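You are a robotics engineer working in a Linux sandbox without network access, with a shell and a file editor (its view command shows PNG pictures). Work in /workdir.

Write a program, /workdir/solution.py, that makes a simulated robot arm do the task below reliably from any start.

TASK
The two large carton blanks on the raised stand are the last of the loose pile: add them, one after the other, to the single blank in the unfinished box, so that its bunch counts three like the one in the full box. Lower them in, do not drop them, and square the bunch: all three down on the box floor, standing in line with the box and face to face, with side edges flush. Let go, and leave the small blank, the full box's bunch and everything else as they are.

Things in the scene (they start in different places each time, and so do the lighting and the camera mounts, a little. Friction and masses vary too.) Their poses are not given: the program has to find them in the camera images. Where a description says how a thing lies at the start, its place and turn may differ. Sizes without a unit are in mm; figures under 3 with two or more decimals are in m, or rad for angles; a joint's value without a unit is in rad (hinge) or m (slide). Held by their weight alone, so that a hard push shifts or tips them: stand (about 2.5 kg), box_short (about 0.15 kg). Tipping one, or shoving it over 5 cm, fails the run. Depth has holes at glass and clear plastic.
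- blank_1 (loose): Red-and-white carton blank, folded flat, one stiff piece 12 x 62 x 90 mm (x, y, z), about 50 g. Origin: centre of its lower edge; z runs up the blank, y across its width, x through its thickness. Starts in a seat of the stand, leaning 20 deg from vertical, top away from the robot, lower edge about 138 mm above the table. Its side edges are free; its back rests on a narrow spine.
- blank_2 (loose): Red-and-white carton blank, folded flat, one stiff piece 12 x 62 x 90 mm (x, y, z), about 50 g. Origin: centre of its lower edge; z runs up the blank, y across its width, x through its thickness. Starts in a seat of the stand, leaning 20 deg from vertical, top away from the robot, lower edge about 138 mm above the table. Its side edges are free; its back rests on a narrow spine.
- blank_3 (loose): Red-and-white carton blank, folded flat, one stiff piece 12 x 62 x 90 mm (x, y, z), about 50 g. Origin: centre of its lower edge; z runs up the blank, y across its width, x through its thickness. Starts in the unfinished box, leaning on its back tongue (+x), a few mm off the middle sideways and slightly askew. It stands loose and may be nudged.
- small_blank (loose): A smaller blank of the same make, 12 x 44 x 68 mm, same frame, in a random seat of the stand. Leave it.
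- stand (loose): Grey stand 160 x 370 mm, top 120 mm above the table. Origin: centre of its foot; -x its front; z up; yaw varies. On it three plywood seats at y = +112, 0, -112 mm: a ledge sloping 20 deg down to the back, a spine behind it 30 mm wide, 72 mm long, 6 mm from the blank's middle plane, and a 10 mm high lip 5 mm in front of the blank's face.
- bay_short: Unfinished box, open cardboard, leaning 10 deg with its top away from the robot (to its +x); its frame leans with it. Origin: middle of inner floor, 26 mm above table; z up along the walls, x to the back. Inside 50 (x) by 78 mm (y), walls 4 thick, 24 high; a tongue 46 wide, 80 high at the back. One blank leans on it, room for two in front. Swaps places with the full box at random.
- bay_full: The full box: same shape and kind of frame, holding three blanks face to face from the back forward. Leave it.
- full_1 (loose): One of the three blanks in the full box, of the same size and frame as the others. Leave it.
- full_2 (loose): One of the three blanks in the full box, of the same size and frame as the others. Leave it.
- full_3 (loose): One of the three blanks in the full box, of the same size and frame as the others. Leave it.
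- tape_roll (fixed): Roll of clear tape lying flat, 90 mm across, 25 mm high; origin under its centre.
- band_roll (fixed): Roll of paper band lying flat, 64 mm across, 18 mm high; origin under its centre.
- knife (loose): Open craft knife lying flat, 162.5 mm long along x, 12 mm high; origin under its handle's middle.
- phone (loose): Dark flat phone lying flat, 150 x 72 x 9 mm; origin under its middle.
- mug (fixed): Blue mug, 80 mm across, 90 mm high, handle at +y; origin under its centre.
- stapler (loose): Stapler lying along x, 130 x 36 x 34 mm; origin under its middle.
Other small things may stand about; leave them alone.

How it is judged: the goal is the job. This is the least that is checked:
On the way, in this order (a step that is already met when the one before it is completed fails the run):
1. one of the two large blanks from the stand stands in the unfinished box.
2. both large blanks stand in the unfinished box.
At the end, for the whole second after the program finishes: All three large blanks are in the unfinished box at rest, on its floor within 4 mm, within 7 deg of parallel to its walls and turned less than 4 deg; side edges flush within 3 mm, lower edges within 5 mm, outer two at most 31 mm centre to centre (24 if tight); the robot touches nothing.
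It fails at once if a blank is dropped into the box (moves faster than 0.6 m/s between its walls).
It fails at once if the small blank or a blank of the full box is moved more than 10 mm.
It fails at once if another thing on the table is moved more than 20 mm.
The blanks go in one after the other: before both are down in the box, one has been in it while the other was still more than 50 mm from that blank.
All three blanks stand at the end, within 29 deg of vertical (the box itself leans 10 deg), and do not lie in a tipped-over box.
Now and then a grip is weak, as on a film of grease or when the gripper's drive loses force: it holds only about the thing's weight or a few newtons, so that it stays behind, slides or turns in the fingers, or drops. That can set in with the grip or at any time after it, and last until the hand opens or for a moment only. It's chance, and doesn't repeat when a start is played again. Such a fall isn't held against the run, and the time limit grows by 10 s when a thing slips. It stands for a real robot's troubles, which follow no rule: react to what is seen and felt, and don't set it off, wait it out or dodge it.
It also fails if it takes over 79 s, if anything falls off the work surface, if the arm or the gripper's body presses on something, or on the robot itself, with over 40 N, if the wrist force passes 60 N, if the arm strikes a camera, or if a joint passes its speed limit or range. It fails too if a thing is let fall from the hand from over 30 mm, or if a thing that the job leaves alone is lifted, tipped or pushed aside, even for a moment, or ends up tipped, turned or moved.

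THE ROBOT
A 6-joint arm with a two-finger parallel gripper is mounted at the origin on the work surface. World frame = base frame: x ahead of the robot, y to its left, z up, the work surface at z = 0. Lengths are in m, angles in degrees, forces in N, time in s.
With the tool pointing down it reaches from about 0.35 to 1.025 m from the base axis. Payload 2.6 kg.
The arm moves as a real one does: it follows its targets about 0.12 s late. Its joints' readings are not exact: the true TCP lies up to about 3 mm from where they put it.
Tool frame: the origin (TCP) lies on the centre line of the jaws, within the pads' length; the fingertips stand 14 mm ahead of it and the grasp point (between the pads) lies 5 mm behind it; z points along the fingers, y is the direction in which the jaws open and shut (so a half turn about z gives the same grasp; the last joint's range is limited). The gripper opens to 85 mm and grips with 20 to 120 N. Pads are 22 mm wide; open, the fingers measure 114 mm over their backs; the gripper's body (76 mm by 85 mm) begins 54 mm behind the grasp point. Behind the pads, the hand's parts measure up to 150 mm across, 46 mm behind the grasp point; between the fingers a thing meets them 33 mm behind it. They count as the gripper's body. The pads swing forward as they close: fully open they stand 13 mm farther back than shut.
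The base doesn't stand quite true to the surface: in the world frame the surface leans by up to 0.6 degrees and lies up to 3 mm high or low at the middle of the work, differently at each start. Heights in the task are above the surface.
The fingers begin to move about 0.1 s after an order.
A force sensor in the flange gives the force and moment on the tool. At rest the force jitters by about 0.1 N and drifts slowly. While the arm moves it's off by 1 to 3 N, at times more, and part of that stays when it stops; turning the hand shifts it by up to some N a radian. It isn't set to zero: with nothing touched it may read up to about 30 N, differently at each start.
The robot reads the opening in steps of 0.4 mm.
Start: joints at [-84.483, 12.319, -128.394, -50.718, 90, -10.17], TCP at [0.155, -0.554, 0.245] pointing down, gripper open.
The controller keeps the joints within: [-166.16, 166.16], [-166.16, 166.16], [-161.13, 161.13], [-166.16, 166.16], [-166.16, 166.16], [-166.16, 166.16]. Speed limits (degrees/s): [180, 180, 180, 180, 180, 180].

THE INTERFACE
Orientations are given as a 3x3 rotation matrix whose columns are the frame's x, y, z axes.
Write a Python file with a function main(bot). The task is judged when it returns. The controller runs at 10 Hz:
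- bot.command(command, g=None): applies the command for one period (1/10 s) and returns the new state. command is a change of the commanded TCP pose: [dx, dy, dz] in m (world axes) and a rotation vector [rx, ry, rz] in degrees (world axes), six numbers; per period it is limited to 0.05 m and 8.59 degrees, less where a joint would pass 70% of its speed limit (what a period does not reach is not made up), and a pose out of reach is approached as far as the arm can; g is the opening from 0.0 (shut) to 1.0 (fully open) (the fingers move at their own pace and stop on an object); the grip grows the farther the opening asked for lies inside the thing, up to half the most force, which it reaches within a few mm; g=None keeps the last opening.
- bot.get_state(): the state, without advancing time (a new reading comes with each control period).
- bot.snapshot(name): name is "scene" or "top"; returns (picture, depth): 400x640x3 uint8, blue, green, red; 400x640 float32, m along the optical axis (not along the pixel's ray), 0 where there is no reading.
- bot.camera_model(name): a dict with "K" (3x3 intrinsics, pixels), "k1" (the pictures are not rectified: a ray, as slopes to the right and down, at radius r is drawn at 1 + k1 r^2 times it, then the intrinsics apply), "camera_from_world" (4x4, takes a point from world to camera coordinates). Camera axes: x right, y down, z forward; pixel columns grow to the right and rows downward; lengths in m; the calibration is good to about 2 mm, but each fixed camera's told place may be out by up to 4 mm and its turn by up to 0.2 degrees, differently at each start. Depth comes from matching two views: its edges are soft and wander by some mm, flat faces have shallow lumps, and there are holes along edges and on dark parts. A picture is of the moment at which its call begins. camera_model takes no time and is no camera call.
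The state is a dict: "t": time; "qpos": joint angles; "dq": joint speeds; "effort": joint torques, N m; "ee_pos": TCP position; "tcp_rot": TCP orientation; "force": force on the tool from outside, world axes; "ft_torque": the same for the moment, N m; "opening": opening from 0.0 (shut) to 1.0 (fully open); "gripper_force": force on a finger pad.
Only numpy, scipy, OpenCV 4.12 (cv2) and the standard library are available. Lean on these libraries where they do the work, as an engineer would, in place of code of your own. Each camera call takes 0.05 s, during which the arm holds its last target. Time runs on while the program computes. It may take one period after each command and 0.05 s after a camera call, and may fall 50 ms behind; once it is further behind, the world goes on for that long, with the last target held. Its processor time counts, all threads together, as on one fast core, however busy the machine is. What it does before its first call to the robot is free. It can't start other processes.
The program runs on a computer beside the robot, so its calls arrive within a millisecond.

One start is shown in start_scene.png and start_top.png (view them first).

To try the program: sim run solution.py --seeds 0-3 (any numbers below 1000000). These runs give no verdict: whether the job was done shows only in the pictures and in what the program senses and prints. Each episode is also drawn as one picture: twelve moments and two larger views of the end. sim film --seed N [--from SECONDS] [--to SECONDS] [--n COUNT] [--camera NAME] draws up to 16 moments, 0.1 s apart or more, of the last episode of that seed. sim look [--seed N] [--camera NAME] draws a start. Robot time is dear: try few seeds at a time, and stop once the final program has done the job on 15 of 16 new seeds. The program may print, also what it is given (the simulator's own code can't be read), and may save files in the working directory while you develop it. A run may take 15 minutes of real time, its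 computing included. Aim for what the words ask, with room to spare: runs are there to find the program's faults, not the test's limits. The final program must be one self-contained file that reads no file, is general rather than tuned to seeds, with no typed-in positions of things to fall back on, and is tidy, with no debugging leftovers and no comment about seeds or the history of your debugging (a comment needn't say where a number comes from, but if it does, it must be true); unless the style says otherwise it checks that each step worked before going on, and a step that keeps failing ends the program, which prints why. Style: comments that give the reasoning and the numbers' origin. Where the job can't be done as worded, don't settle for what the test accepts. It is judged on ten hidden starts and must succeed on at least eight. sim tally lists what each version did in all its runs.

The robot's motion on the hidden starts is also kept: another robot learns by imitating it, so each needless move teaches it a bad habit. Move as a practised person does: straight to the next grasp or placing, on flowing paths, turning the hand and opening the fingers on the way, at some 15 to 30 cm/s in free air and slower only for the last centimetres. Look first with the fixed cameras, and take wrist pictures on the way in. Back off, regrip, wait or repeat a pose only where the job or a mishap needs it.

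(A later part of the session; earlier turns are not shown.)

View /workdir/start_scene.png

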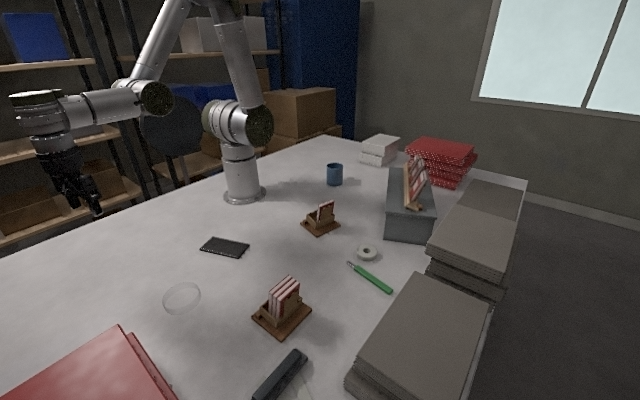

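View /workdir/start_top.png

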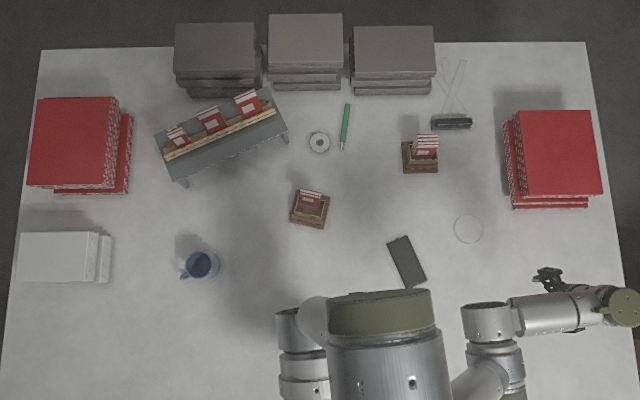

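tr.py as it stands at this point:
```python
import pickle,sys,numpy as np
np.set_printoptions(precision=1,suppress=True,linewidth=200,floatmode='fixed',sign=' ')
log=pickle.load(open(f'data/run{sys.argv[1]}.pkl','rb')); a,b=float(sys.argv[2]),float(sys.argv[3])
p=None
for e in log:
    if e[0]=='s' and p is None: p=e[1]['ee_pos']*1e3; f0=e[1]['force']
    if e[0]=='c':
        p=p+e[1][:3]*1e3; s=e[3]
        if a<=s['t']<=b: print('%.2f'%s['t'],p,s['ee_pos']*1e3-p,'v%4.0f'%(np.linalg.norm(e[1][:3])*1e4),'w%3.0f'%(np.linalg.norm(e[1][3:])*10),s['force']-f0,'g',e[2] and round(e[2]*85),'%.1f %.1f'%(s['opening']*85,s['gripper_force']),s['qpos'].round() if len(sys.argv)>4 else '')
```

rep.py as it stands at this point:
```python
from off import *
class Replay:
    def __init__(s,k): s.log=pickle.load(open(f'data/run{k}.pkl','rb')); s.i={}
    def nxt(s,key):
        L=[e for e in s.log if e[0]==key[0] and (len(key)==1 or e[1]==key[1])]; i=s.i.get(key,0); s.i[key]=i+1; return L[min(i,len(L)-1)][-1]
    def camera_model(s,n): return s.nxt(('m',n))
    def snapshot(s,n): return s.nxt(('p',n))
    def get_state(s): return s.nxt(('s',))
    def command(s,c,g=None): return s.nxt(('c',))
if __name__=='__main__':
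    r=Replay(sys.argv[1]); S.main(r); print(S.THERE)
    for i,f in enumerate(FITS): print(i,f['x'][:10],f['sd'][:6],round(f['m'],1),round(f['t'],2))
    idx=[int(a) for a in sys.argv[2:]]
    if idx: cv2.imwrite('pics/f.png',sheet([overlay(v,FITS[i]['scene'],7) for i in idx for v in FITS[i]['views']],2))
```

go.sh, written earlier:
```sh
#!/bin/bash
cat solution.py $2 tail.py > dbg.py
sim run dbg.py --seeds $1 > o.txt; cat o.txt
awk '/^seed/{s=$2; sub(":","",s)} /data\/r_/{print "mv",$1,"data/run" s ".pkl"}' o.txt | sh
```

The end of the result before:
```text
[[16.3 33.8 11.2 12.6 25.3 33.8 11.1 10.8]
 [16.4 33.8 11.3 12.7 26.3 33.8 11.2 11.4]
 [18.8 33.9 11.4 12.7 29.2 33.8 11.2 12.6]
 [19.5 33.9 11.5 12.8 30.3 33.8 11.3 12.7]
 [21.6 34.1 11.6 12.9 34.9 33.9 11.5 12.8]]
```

```bash
cd /workdir && awk 'length>116{print FNR": "length}' solution.py; md5sum solution.py && sim run solution.py --seeds 110-115
```

```text
c40cd184c3ece51a2d470fd7e33c14e0  solution.py
seed 110: ran (24.64 s, 0.84 s of it while the program computed)
  peaks (forces smoothed over 0.04 s; joint_speed as a share of its limit): {'wrist_N': 13.86, 'joint_speed': 0.37}
  printed:
    23.1 s: done; outer centres 24.0 mm apart, side edges within 0.6 mm, lower edges within 0.6 mm, turned 0.2 deg, leaning 0.2 deg
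seed 111: ran (28.3 s, 1.1 s of it while the program computed)
  peaks (forces smoothed over 0.04 s; joint_speed as a share of its limit): {'wrist_N': 11.02, 'joint_speed': 0.2}
  printed:
    26.7 s: done; outer centres 24.1 mm apart, side edges within 0.3 mm, lower edges within 0.2 mm, turned 0.5 deg, leaning 0.4 deg
seed 112: ran (24.47 s, 0.97 s of it while the program computed)
  peaks (forces smoothed over 0.04 s; joint_speed as a share of its limit): {'wrist_N': 15.5, 'joint_speed': 0.36}
  printed:
    22.9 s: done; outer centres 23.8 mm apart, side edges within 0.8 mm, lower edges within 0.6 mm, turned 0.5 deg, leaning 0.6 deg
seed 113: ran (29.58 s, 1.08 s of it while the program computed)
  peaks (forces smoothed over 0.04 s; joint_speed as a share of its limit): {'wrist_N': 11.05, 'joint_speed': 0.24}
  printed:
    27.9 s: done; outer centres 23.8 mm apart, side edges within 0.6 mm, lower edges within 0.4 mm, turned 0.3 deg, leaning 0.7 deg
seed 114: ran (25.43 s, 0.93 s of it while the program computed)
  peaks (forces smoothed over 0.04 s; joint_speed as a share of its limit): {'wrist_N': 15.29, 'joint_speed': 0.36}
  printed:
    23.8 s: done; outer centres 24.1 mm apart, side edges within 0.4 mm, lower edges within 0.3 mm, turned 0.1 deg, leaning 0.1 deg
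seed 115: ran (29.66 s, 1.06 s of it while the program computed)
  peaks (forces smoothed over 0.04 s; joint_speed as a share of its limit): {'wrist_N': 10.63, 'joint_speed': 0.26}
  printed:
    28.0 s: done; outer centres 24.6 mm apart, side edges within 0.7 mm, lower edges within 0.1 mm, turned 0.2 deg, leaning 0.5 deg
seed 110 drawn, picture: /workdir/pics/film_101_110.png
seed 111 drawn, picture: /workdir/pics/film_101_111.png
seed 112 drawn, picture: /workdir/pics/film_101_112.png
seed 113 drawn, picture: /workdir/pics/film_101_113.png
seed 114 drawn, picture: /workdir/pics/film_101_114.png
seed 115 drawn, picture: /workdir/pics/film_101_115.png
6 run
```

```bash
cd /workdir && sim run solution.py --seeds 116-120
```

```text
seed 116: ran (25.52 s, 1.02 s of it while the program computed)
  peaks (forces smoothed over 0.04 s; joint_speed as a share of its limit): {'wrist_N': 11.33, 'joint_speed': 0.25}
  printed:
    23.9 s: done; outer centres 23.7 mm apart, side edges within 0.6 mm, lower edges within 0.2 mm, turned 0.5 deg, leaning 0.6 deg
seed 117: ran (25.48 s, 0.98 s of it while the program computed)
  peaks (forces smoothed over 0.04 s; joint_speed as a share of its limit): {'wrist_N': 19.82, 'joint_speed': 0.33}
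  printed:
    23.9 s: done; outer centres 24.2 mm apart, side edges within 0.1 mm, lower edges within 0.3 mm, turned 0.5 deg, leaning 0.2 deg
seed 118: ran (27.11 s, 1.01 s of it while the program computed)
  peaks (forces smoothed over 0.04 s; joint_speed as a share of its limit): {'wrist_N': 20.48, 'joint_speed': 0.29}
  printed:
    25.5 s: done; outer centres 23.5 mm apart, side edges within 0.3 mm, lower edges within 0.3 mm, turned 0.4 deg, leaning 0.4 deg
seed 119: ran (28.16 s, 1.06 s of it while the program computed)
  peaks (forces smoothed over 0.04 s; joint_speed as a share of its limit): {'wrist_N': 12.52, 'joint_speed': 0.24}
  printed:
    26.5 s: done; outer centres 23.7 mm apart, side edges within 0.6 mm, lower edges within 0.1 mm, turned 0.6 deg, leaning 0.8 deg
seed 120: ran (25.99 s, 0.99 s of it while the program computed)
  peaks (forces smoothed over 0.04 s; joint_speed as a share of its limit): {'wrist_N': 14.12, 'joint_speed': 0.29}
  printed:
    24.4 s: done; outer centres 24.5 mm apart, side edges within 0.5 mm, lower edges within 0.1 mm, turned 0.4 deg, leaning 0.8 deg
seed 116 drawn, picture: /workdir/pics/film_106_116.png
seed 117 drawn, picture: /workdir/pics/film_106_117.png
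seed 118 drawn, picture: /workdir/pics/film_106_118.png
seed 119 drawn, picture: /workdir/pics/film_106_119.png
seed 120 drawn, picture: /workdir/pics/film_106_120.png
5 run
```

```bash
cd /workdir && sim run solution.py --seeds 121-125
```

```text
seed 121: ran (27.49 s, 1.09 s of it while the program computed)
  peaks (forces smoothed over 0.04 s; joint_speed as a share of its limit): {'wrist_N': 11.85, 'joint_speed': 0.26}
  printed:
    25.9 s: done; outer centres 24.0 mm apart, side edges within 0.6 mm, lower edges within 0.0 mm, turned 0.4 deg, leaning 0.2 deg
seed 122: ran (25.51 s, 1.01 s of it while the program computed)
  peaks (forces smoothed over 0.04 s; joint_speed as a share of its limit): {'wrist_N': 19.35, 'joint_speed': 0.38}
  printed:
    23.9 s: done; outer centres 23.9 mm apart, side edges within 0.4 mm, lower edges within 0.6 mm, turned 0.2 deg, leaning 0.2 deg
seed 123: ran (27.22 s, 1.12 s of it while the program computed)
  peaks (forces smoothed over 0.04 s; joint_speed as a share of its limit): {'wrist_N': 12.49, 'joint_speed': 0.26}
  printed:
    25.6 s: done; outer centres 24.0 mm apart, side edges within 0.1 mm, lower edges within 0.4 mm, turned 0.2 deg, leaning 0.1 deg
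seed 124: ran (33.92 s, 1.32 s of it while the program computed)
  peaks (forces smoothed over 0.04 s; joint_speed as a share of its limit): {'wrist_N': 54.84, 'joint_speed': 0.23}
  printed:
    16.4 s: the grip went weak; the blank was set back
    21.7 s: the blank met something 85 mm above the floor
    32.2 s: done; outer centres 23.7 mm apart, side edges within 0.4 mm, lower edges within 0.2 mm, turned 0.5 deg, leaning 0.5 deg
seed 125: ran (25.63 s, 0.83 s of it while the program computed)
  peaks (forces smoothed over 0.04 s; joint_speed as a share of its limit): {'wrist_N': 18.91, 'joint_speed': 0.33}
  printed:
    24.1 s: done; outer centres 23.9 mm apart, side edges within 0.4 mm, lower edges within 0.3 mm, turned 0.2 deg, leaning 0.2 deg
seed 121 drawn, picture: /workdir/pics/film_111_121.png
seed 122 drawn, picture: /workdir/pics/film_111_122.png
seed 123 drawn, picture: /workdir/pics/film_111_123.png
seed 124 drawn, picture: /workdir/pics/film_111_124.png
seed 125 drawn, picture: /workdir/pics/film_111_125.png
5 run
```

```bash
cd /workdir && sim film --seed 124 --from 15.4 --to 18.4 --n 16; sim film --seed 124 --from 19.6 --to 22.6 --n 16; sim film --seed 124 --from 21.0 --to 21.7 --n 2; ls -t pics/part_*124*
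```

```text
picture: /workdir/pics/part_7_124.png
picture: /workdir/pics/part_8_124.png
picture: /workdir/pics/part_9_124.png
pics/part_9_124.png
pics/part_8_124.png
pics/part_7_124.png
```

View /workdir/pics/part_8_124.png

View /workdir/pics/part_9_124.png

View /workdir/pics/part_7_124.png

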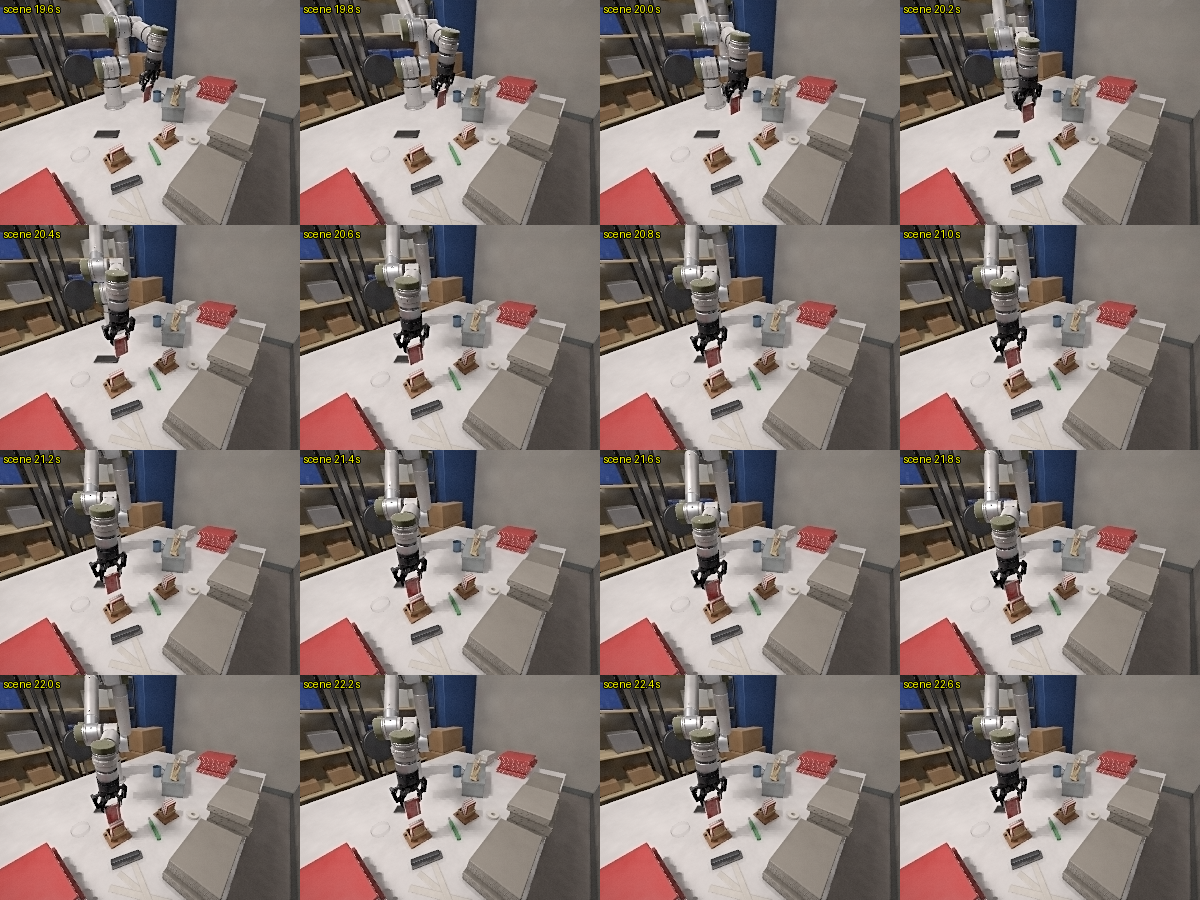

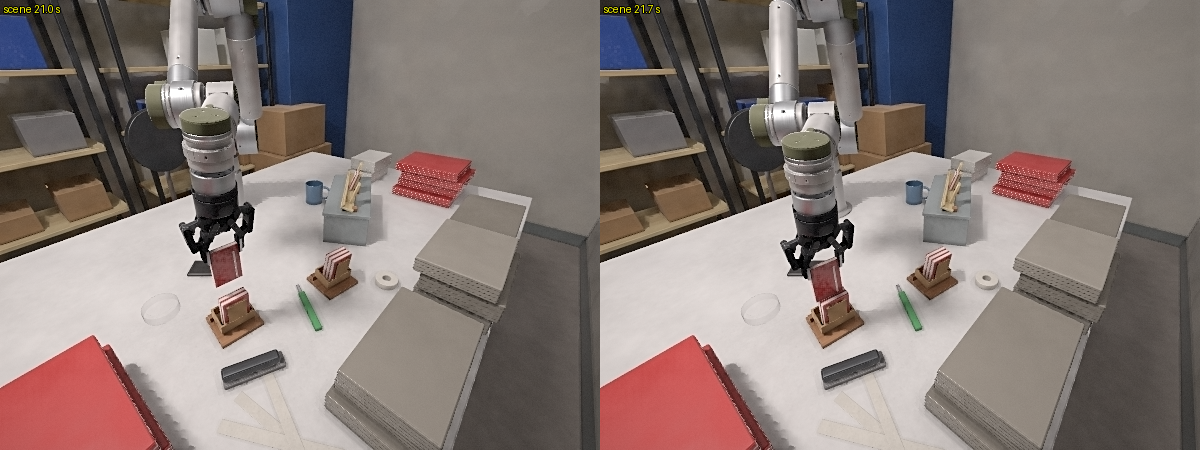

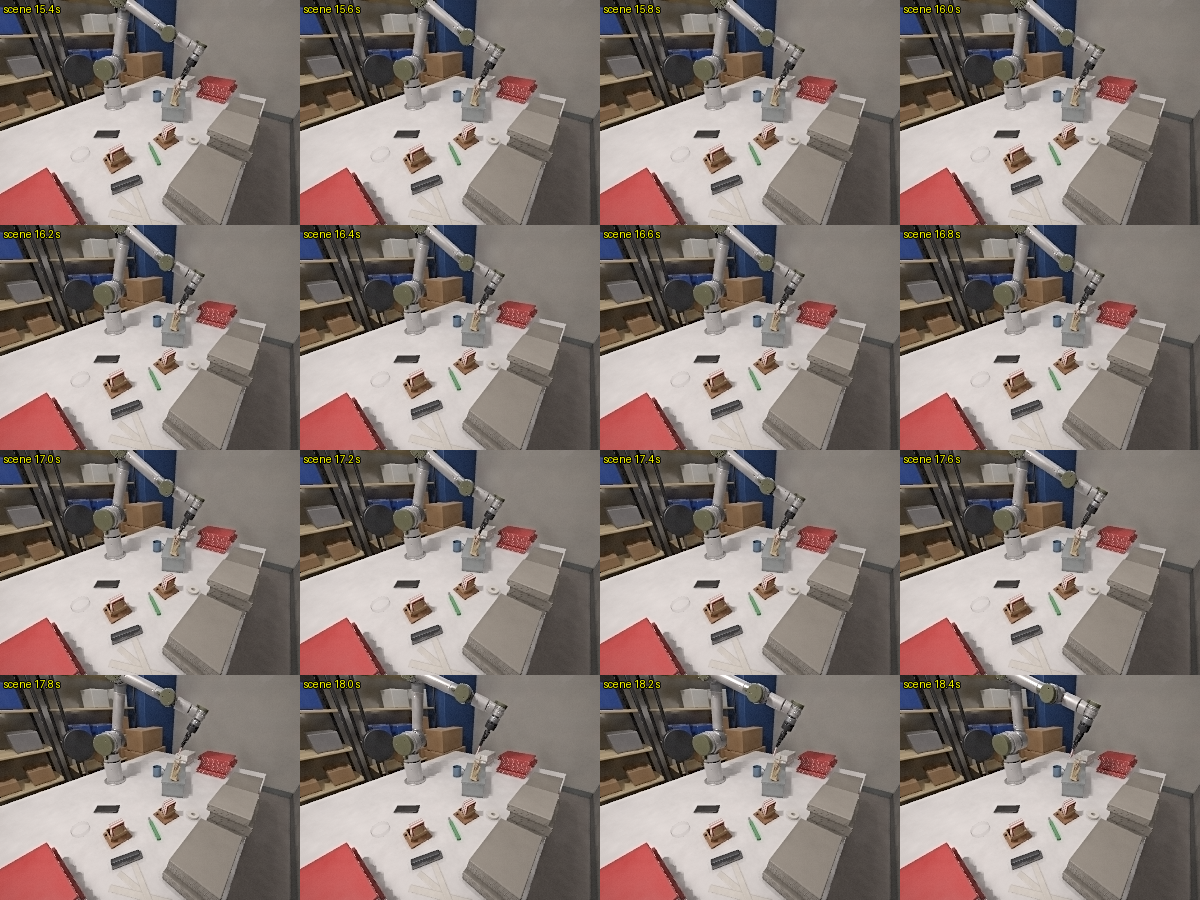

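```bash
cd /workdir && export OMP_NUM_THREADS=1 OPENBLAS_NUM_THREADS=1 && cat > d7.py <<'E'
np.set_printoptions(precision=1,suppress=True,linewidth=200)
_step=Arm.step; T=dict(n=0,grips=0,fake=False,tot=START[:3,3].copy(),d=np.zeros(3))
WHEN={1:4,3:3}
_m1=main
def step(self,g,w=None):
    _step(self,g,w); d=T['tot']-self.sent[:3,3]
    if norm(d-T['d'])>.01: print('RESET at',self.state['t'],d)
    T['d']=d
Arm.step=step
_take=Job.take
def take(self,*a):
    _take(self,*a); T['grips']+=1; T['n']=0
Job.take=take
def main(bot):
    class B:
        def __getattr__(s,k): return getattr(bot,k)
        def command(s,c,g=None):
            st=dict(bot.command(c,g)); T['tot']+=np.array(c[:3])*1e3; T['n']+=1
            if T['n']==WHEN.get(T['grips'],-1): st['gripper_force']=5; print('FAKE',st['t'])
            return st
    _m1(B())
E
./go.sh 124,105 d7.py; python tr.py 105 5.3 7.6
```

```text
seed 124: ran (41.48 s, 1.68 s of it while the program computed)
  peaks (forces smoothed over 0.04 s; joint_speed as a share of its limit): {'wrist_N': 53.63, 'joint_speed': 0.27}
  printed:
    FAKE 5.7
    6.1 s: the grip went weak; the blank was set back
    11.8 s: the blank met something 81 mm above the floor
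    FAKE 22.9167
    23.7 s: the grip went weak; the blank was set back
    29.2 s: the blank met something 84 mm above the floor
    39.8 s: done; outer centres 24.0 mm apart, side edges within 0.1 mm, lower edges within 0.2 mm, turned 0.3 deg, leaning 0.7 deg
    data/r_1799217469496776889.pkl
seed 105: ran (32.22 s, 1.22 s of it while the program computed)
  peaks (forces smoothed over 0.04 s; joint_speed as a share of its limit): {'wrist_N': 11.87, 'joint_speed': 0.19}
  printed:
    FAKE 5.7167
    6.4 s: the grip went weak; the blank was set back
    FAKE 17.875
    18.4 s: the grip went weak; the blank was set back
    30.6 s: done; outer centres 23.6 mm apart, side edges within 0.2 mm, lower edges within 0.7 mm, turned 1.1 deg, leaning 0.3 deg
    data/r_1799217451894498478.pkl
seed 105 drawn, picture: /workdir/pics/film_113_105.png
seed 124 drawn, picture: /workdir/pics/film_113_124.png
2 run
5.32 [ 517.2  143.5  206.6] [ 1.5  0.3  3.2] v   4 w  0 [-3.4 -1.6  0.8] g 54 60.4 65.4 
5.42 [ 517.6  144.4  209.5] [ 1.3 -1.1  0.1] v  31 w  0 [-1.1 -0.2  8.0] g None 60.4 66.0 
5.52 [ 520.1  146.6  218.7] [-1.7 -3.6 -9.2] v  98 w  0 [ 0.1 -1.7  4.6] g None 60.4 66.1 
5.62 [ 525.2  149.8  234.0] [ -8.7  -6.8 -21.2] v 164 w  0 [-3.0 -2.0 -2.7] g None 61.5 7.3 
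5.72 [ 524.5  149.3  231.3] [-0.3 -4.5 -3.7] v  28 w  0 [-0.3 -1.4  1.4] g None 61.5 5.7 
5.82 [ 523.6  148.6  228.0] [ 2.2 -3.1  2.8] v  36 w  0 [-1.9 -2.3  0.5] g None 61.5 5.7 
5.92 [ 522.2  149.0  225.4] [ 2.1 -3.5  4.2] v  30 w  0 [-1.6 -2.4  1.2] g None 61.5 5.6 
6.02 [ 521.0  148.5  221.3] [ 1.4 -1.9  5.5] v  42 w  0 [-2.2 -1.2 -0.3] g None 61.5 5.6 
6.12 [ 520.2  147.2  217.2] [ 1.3 -0.4  7.7] v  44 w  0 [-1.7 -1.6  0.9] g None 61.5 5.6 
6.22 [ 519.2  145.8  212.8] [ 1.7  0.7  8.3] v  48 w  0 [-1.5 -2.0 -0.1] g None 61.5 5.6 
6.32 [ 518.0  144.6  208.9] [ 0.9  1.6  6.5] v  42 w  0 [-2.1 -1.8  0.6] g None 61.5 5.5 
6.42 [ 517.4  143.6  206.6] [ 0.0  2.3  4.3] v  26 w  0 [-1.9 -1.3  0.4] g None 61.5 5.5 
6.52 [ 517.7  143.3  207.3] [-0.7  1.5  1.1] v   9 w  0 [-1.8 -2.0  0.6] g 78 61.5 6.1 
6.62 [ 517.7  143.3  207.5] [-0.4  0.5  0.8] v   1 w  0 [-1.6 -2.5  1.2] g 78 74.3 0.0 
6.72 [ 517.5  143.7  207.4] [-0.1 -0.4  0.8] v   4 w  0 [-1.4 -2.1  1.0] g 85 77.8 0.0 
6.82 [ 517.4  144.1  207.4] [ 0.2 -0.8  1.0] v   4 w  0 [-1.2 -1.9  1.2] g 54 84.9 0.0 
6.92 [ 517.2  144.3  207.3] [ 0.1 -1.1  0.8] v   3 w  0 [-1.6 -1.4  0.5] g 54 72.8 0.0 
7.02 [ 517.2  144.4  207.4] [ 0.7 -0.9  1.6] v   1 w  0 [-2.6 -1.2  0.8] g 54 60.8 64.7 
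7.12 [ 518.0  145.0  210.2] [-0.0 -1.7 -1.5] v  29 w  0 [-0.9 -0.8  6.1] g None 60.8 65.9 
7.22 [ 520.7  146.9  219.4] [ -3.2  -3.7 -10.5] v  98 w  0 [-0.8 -2.1  1.6] g None 60.8 65.3 
7.32 [ 525.5  149.9  234.4] [ -7.9  -6.6 -20.3] v 160 w  0 [-2.4 -2.6 -2.0] g None 60.8 65.2 
7.42 [ 529.4  152.4  253.8] [ -5.3  -6.9 -23.8] v 199 w  4 [-1.2 -2.1  0.3] g None 60.8 65.1 
7.52 [ 530.3  152.6  277.0] [ -2.1  -5.5 -28.5] v 233 w 11 [-1.2 -1.4 -0.1] g None 60.8 65.1
```

```bash
cd /workdir && export OMP_NUM_THREADS=1 OPENBLAS_NUM_THREADS=1 && python tr.py 124 4.8 7.6;  python tr.py 124 10.2 12.2; cat > t9.py <<'E'
from rep import *
_s=S.World.sight
def sight(self,*a):
    r=_s(self,*a); print('sight',len(FITS)-1,r[1],np.sqrt(np.diag(r[2])),r[3],'hand',S.unpose(np.linalg.inv(self.bay())@a[1])); return r
S.World.sight=sight
class R(Replay):
    def command(s,c,g=None):
        st=dict(s.nxt(('c',)))
        if any(abs(st['t']-t)<.01 for t in(5.7,22.9167)): st['gripper_force']=5
        return st
S.main(R(sys.argv[1]))
for i,f in enumerate(FITS): print(i,f['g'][:6],f['x'][:16],round(f['m'],1))
idx=[int(a) for a in sys.argv[2:]]
cv2.imwrite('pics/f.png',sheet([overlay(v,FITS[i]['scene'],7) for i in idx for v in FITS[i]['views']],2))
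E
python t9.py 124 0 2 4
```

View /workdir/pics/f.png

```text
4.80 [ 534.3  164.8  216.4] [  6.0   0.2  18.6] v 129 w  0 [-3.9  1.7 -0.7] g 85 84.9 0.0 
4.90 [ 530.6  162.8  208.3] [  3.3   0.7  14.6] v  91 w  0 [-4.1  1.8 -0.2] g 85 84.9 0.0 
5.00 [ 529.2  162.1  205.3] [ 1.1 -0.5  9.4] v  34 w  0 [-3.4  2.0 -0.6] g 85 84.9 0.0 
5.10 [ 529.2  162.1  205.3] [-0.2 -2.1  5.3] v   0 w  0 [-3.5  1.5 -0.4] g 54 84.9 0.0 
5.20 [ 529.3  161.2  204.8] [ 0.4 -2.0  5.3] v  11 w  0 [-3.0  1.3  0.1] g 54 72.8 0.0 
5.30 [ 529.0  161.1  204.5] [ 1.8 -2.6  6.0] v   4 w  0 [-6.2  3.1  0.2] g 54 60.4 66.0 
5.40 [ 529.5  161.9  207.5] [ 1.6 -4.0  2.8] v  31 w  0 [-1.7  4.0  6.8] g None 60.4 66.0 
5.50 [ 532.3  163.8  217.1] [-1.6 -6.1 -6.8] v 102 w  0 [-0.9  2.4  3.1] g None 60.4 65.7 
5.60 [ 537.7  166.6  232.9] [ -8.7  -9.0 -19.4] v 170 w  0 [-3.9  0.8 -3.4] g None 61.5 9.5 
5.70 [ 537.0  166.2  230.1] [ 0.4 -7.4 -1.4] v  30 w  0 [-1.3  2.2  1.7] g None 61.5 1.8 
5.80 [ 536.0  165.6  226.6] [ 2.9 -6.1  5.5] v  37 w  0 [-3.4  1.6  0.4] g None 54.4 0.0 
5.90 [ 534.3  166.0  223.9] [ 3.3 -6.6  7.2] v  32 w  0 [-1.9  1.1  2.5] g None 54.0 0.7 
6.00 [ 532.9  165.7  219.7] [ 4.9 -5.6 10.5] v  45 w  0 [-0.0  0.8 12.4] g None 54.0 6.4 
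6.10 [ 537.8  164.5  226.7] [ 0.3 -4.1  3.0] v  87 w  0 [  0.4   1.4  17.1] g None 54.0 8.7 
6.20 [ 537.8  164.4  227.1] [ 0.4 -3.7  3.0] v   4 w  0 [-0.3  1.6  6.6] g 78 54.0 4.2 
6.30 [ 537.7  164.2  227.0] [-1.6 -3.5  2.0] v   3 w  0 [-3.2  2.0 -0.5] g 78 66.8 0.0 
6.40 [ 538.4  164.1  227.4] [-2.0 -3.4  2.3] v   9 w  0 [-3.0  2.0  0.4] g 78 77.8 0.0 
6.50 [ 537.5  163.7  224.4] [ 0.3 -2.9  6.4] v  31 w  0 [-2.4  1.3 -0.2] g 85 78.2 0.0 
6.60 [ 533.9  162.8  216.0] [ 3.9 -1.7 14.3] v  92 w  0 [-2.7  2.7  0.3] g 85 84.9 0.0 
6.70 [ 530.5  162.2  208.2] [ 6.3 -1.8 16.6] v  86 w  0 [-2.1  1.6  1.2] g 85 84.9 0.0 
6.80 [ 529.3  162.0  205.3] [ 1.4 -3.2  8.5] v  31 w  0 [-3.4  1.8 -1.1] g 85 84.9 0.0 
6.90 [ 529.2  162.1  205.3] [-0.1 -3.8  4.3] v   1 w  0 [-3.3  1.9 -0.4] g 54 84.9 0.0 
7.00 [ 529.3  161.9  205.1] [ 0.8 -3.8  4.6] v   2 w  0 [-2.2  1.1  0.0] g 54 72.8 0.1 
7.10 [ 528.9  161.9  204.9] [ 2.0 -3.6  5.6] v   5 w  0 [-5.5  1.8 -0.4] g 54 60.4 65.3 
7.20 [ 529.4  162.4  207.6] [ 1.4 -4.1  2.6] v  29 w  0 [-1.4  3.0  7.1] g None 60.4 65.9 
7.30 [ 532.3  163.9  217.2] [-1.8 -5.8 -6.8] v 101 w  0 [-1.6  1.9  1.6] g None 60.4 65.2 
7.40 [ 537.8  166.6  233.0] [ -8.8  -8.5 -19.5] v 169 w  0 [-4.9  1.5 -2.7] g None 60.4 64.9 
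7.50 [ 542.0  168.7  253.3] [ -6.2  -9.1 -23.9] v 209 w  5 [-3.7  1.8 -0.6] g None 60.4 64.9 
7.60 [ 542.9  168.4  276.8] [ -2.2  -7.0 -27.7] v 234 w 14 [-2.8  1.8 -0.3] g None 60.4 64.9 
10.20 [ 538.5 -366.6  215.5] [ 0.1 -2.9  4.2] v   5 w  0 [-1.5  1.5  0.1] g None 60.4 64.9 
10.45 [ 538.5 -368.1  212.4] [ 0.8 -2.1  7.1] v  34 w  2 [-1.3  2.2 -0.3] g None 60.4 64.9 
10.55 [ 538.3 -369.1  209.5] [ 1.4 -2.3  7.6] v  31 w  2 [-1.8  2.2  0.0] g None 60.4 64.9 
10.65 [ 538.3 -370.2  206.5] [ 1.1 -2.0  6.7] v  31 w  2 [-2.0  1.9 -1.1] g None 60.4 64.9 
10.75 [ 538.6 -371.5  204.0] [ 0.6 -1.9  6.3] v  29 w  2 [-2.5  1.3 -0.2] g None 60.4 64.9 
10.85 [ 538.4 -371.6  200.8] [ 0.8 -3.2  6.8] v  32 w  0 [-0.8  2.0 -0.0] g None 60.4 64.9 
10.95 [ 538.2 -371.7  197.4] [ 1.5 -4.3  8.0] v  34 w  0 [-1.8  2.5 -0.7] g None 60.4 64.9 
11.05 [ 537.5 -371.4  193.6] [ 3.2 -5.9 10.1] v  39 w  0 [-1.7  1.8 -0.5] g None 60.4 64.9 
11.15 [ 536.5 -370.8  189.3] [ 3.4 -6.2 10.6] v  44 w  0 [-0.8  1.3 -0.3] g None 60.4 64.9 
11.25 [ 535.8 -370.5  185.5] [ 2.1 -4.9  8.8] v  39 w  0 [-1.6  1.5 -0.6] g None 60.4 64.9 
11.35 [ 535.8 -371.0  182.7] [ 0.9 -3.9  7.3] v  28 w  0 [-1.8  2.3 -0.7] g None 60.4 64.9 
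11.45 [ 535.8 -371.3  179.8] [ 1.2 -4.1  7.8] v  29 w  0 [-1.7  2.3  4.4] g None 60.4 65.6 
11.55 [ 535.2 -371.2  176.1] [ 3.3 -5.8 11.2] v  37 w  0 [-2.1  4.2 14.9] g None 60.4 66.5 
11.65 [ 538.6 -372.6  183.8] [ 1.0 -5.4  3.3] v  86 w  0 [-1.9  3.9 21.9] g None 60.4 67.3 
11.75 [ 539.7 -373.6  183.7] [ 0.1 -4.6  3.5] v  15 w  0 [-2.2  3.9 15.9] g None 60.4 66.6 
11.85 [ 539.5 -372.9  186.2] [ 0.4 -5.5  1.0] v  27 w  1 [-1.7  2.9 10.0] g None 60.4 66.0 
11.95 [ 539.1 -371.0  193.8] [ 0.0 -7.2 -6.5] v  79 w  2 [-0.5 -0.3  6.4] g None 60.4 65.7 
12.05 [ 538.7 -368.4  205.4] [ -2.8  -6.4 -15.8] v 118 w  3 [-1.3  1.8 -1.7] g None 60.4 65.0 
12.15 [ 538.4 -366.7  213.0] [ -3.0  -7.8 -10.5] v  79 w  2 [-1.4  1.4 -1.1] g None 60.4 65.0 
6.1 s: the grip went weak; the blank was set back
sight 2 [ -3.5   5.4 -12.4   0.5  -0.5   0.1] [2.  0.8 2.1 0.5 0.4 0.3] True hand [-13.6   0.9 190.6   0.    0.    0. ]
11.8 s: the blank met something 81 mm above the floor
sight 4 [ -2.5   5.1 -13.6   0.6  -2.6  -0.5] [1.9 0.8 2.1 0.5 0.4 0.3] True hand [-13.5  -0.7 189.5  -0.8   0.1   0.1]
23.7 s: the grip went weak; the blank was set back
sight 8 [-0.1 -0.  -7.8  0.6  0.1  0.1] [1.2 0.5 1.3 0.5 0.3 0.3] False hand [-25.4  -3.2 190.7  -0.    0.    0. ]
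29.2 s: the blank met something 84 mm above the floor
sight 10 [-0.4  0.2 -7.6  0.9  0.7  0.4] [1.2 0.4 1.3 0.5 0.3 0.3] False hand [-25.3  -4.1 189.8  -0.1  -0.    0.1]
39.8 s: done; outer centres 24.0 mm apart, side edges within 0.1 mm, lower edges within 0.2 mm, turned 0.3 deg, leaning 0.7 deg
0 [ 517.6 -367.9   -2.5   -9.1   19.     0. ] [ 517.7 -365.6    3.9  -10.9   17.8   -0.4   45.5    0.1   -0.4   -0. ] 11.2
1 [462.9 251.8   7.2  28.4   1.6  -1. ] [457.5 248.4   8.6  28.1   1.6   1.   -0.3] 8.5
2 [  5.   0. -10.   0.   0.   0.] [ -3.5   5.4 -12.4   0.5  -0.5   0.1] 12.1
3 [ 517.7 -365.6    3.9  -10.9] [ 517.3 -365.5    3.9  -10.2] 9.0
4 [  5.   0. -10.   0.   0.   0.] [ -2.5   5.1 -13.6   0.6  -2.6  -0.5] 17.2
5 [ 517.3 -365.5    3.9  -10.2] [ 521.4 -366.1    3.9  -11.1] 9.1
6 [ 521.4 -366.1    3.9  -11.1   19.    -0.4] [ 522.8 -366.6    3.9  -11.2   17.8   -0.2   45.7    0.7   -0.2    0.1    6.    -0.7   45.9    0.5   -0.2    0.1] 11.0
7 [ 522.8 -366.6    3.9  -11.2] [ 523.1 -366.6    3.9  -11.1] 8.3
8 [ 5.  0. -5.  0.  5.  0.] [ -2.5   0.8 -10.3   0.4  -0.3   0.1] 12.2
9 [ 523.1 -366.6    3.9  -11.1] [ 523.1 -366.6    3.9  -11.2] 8.2
10 [ 5.  0. -5.  0.  5.  0.] [-2.6  0.9 -9.9  0.7  0.4  0.5] 12.2
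11 [ 523.1 -366.6    3.9  -11.2] [ 528.7 -368.3    3.9  -12. ] 8.7
12 [ 528.7 -368.3    3.9  -12.    19.    -0.2] [ 530.3 -368.4    3.9  -11.8   17.9   -1.    45.7    0.3   -0.7    0.1    5.9   -1.    45.8    0.1   -0.4    0.3] 10.4
```

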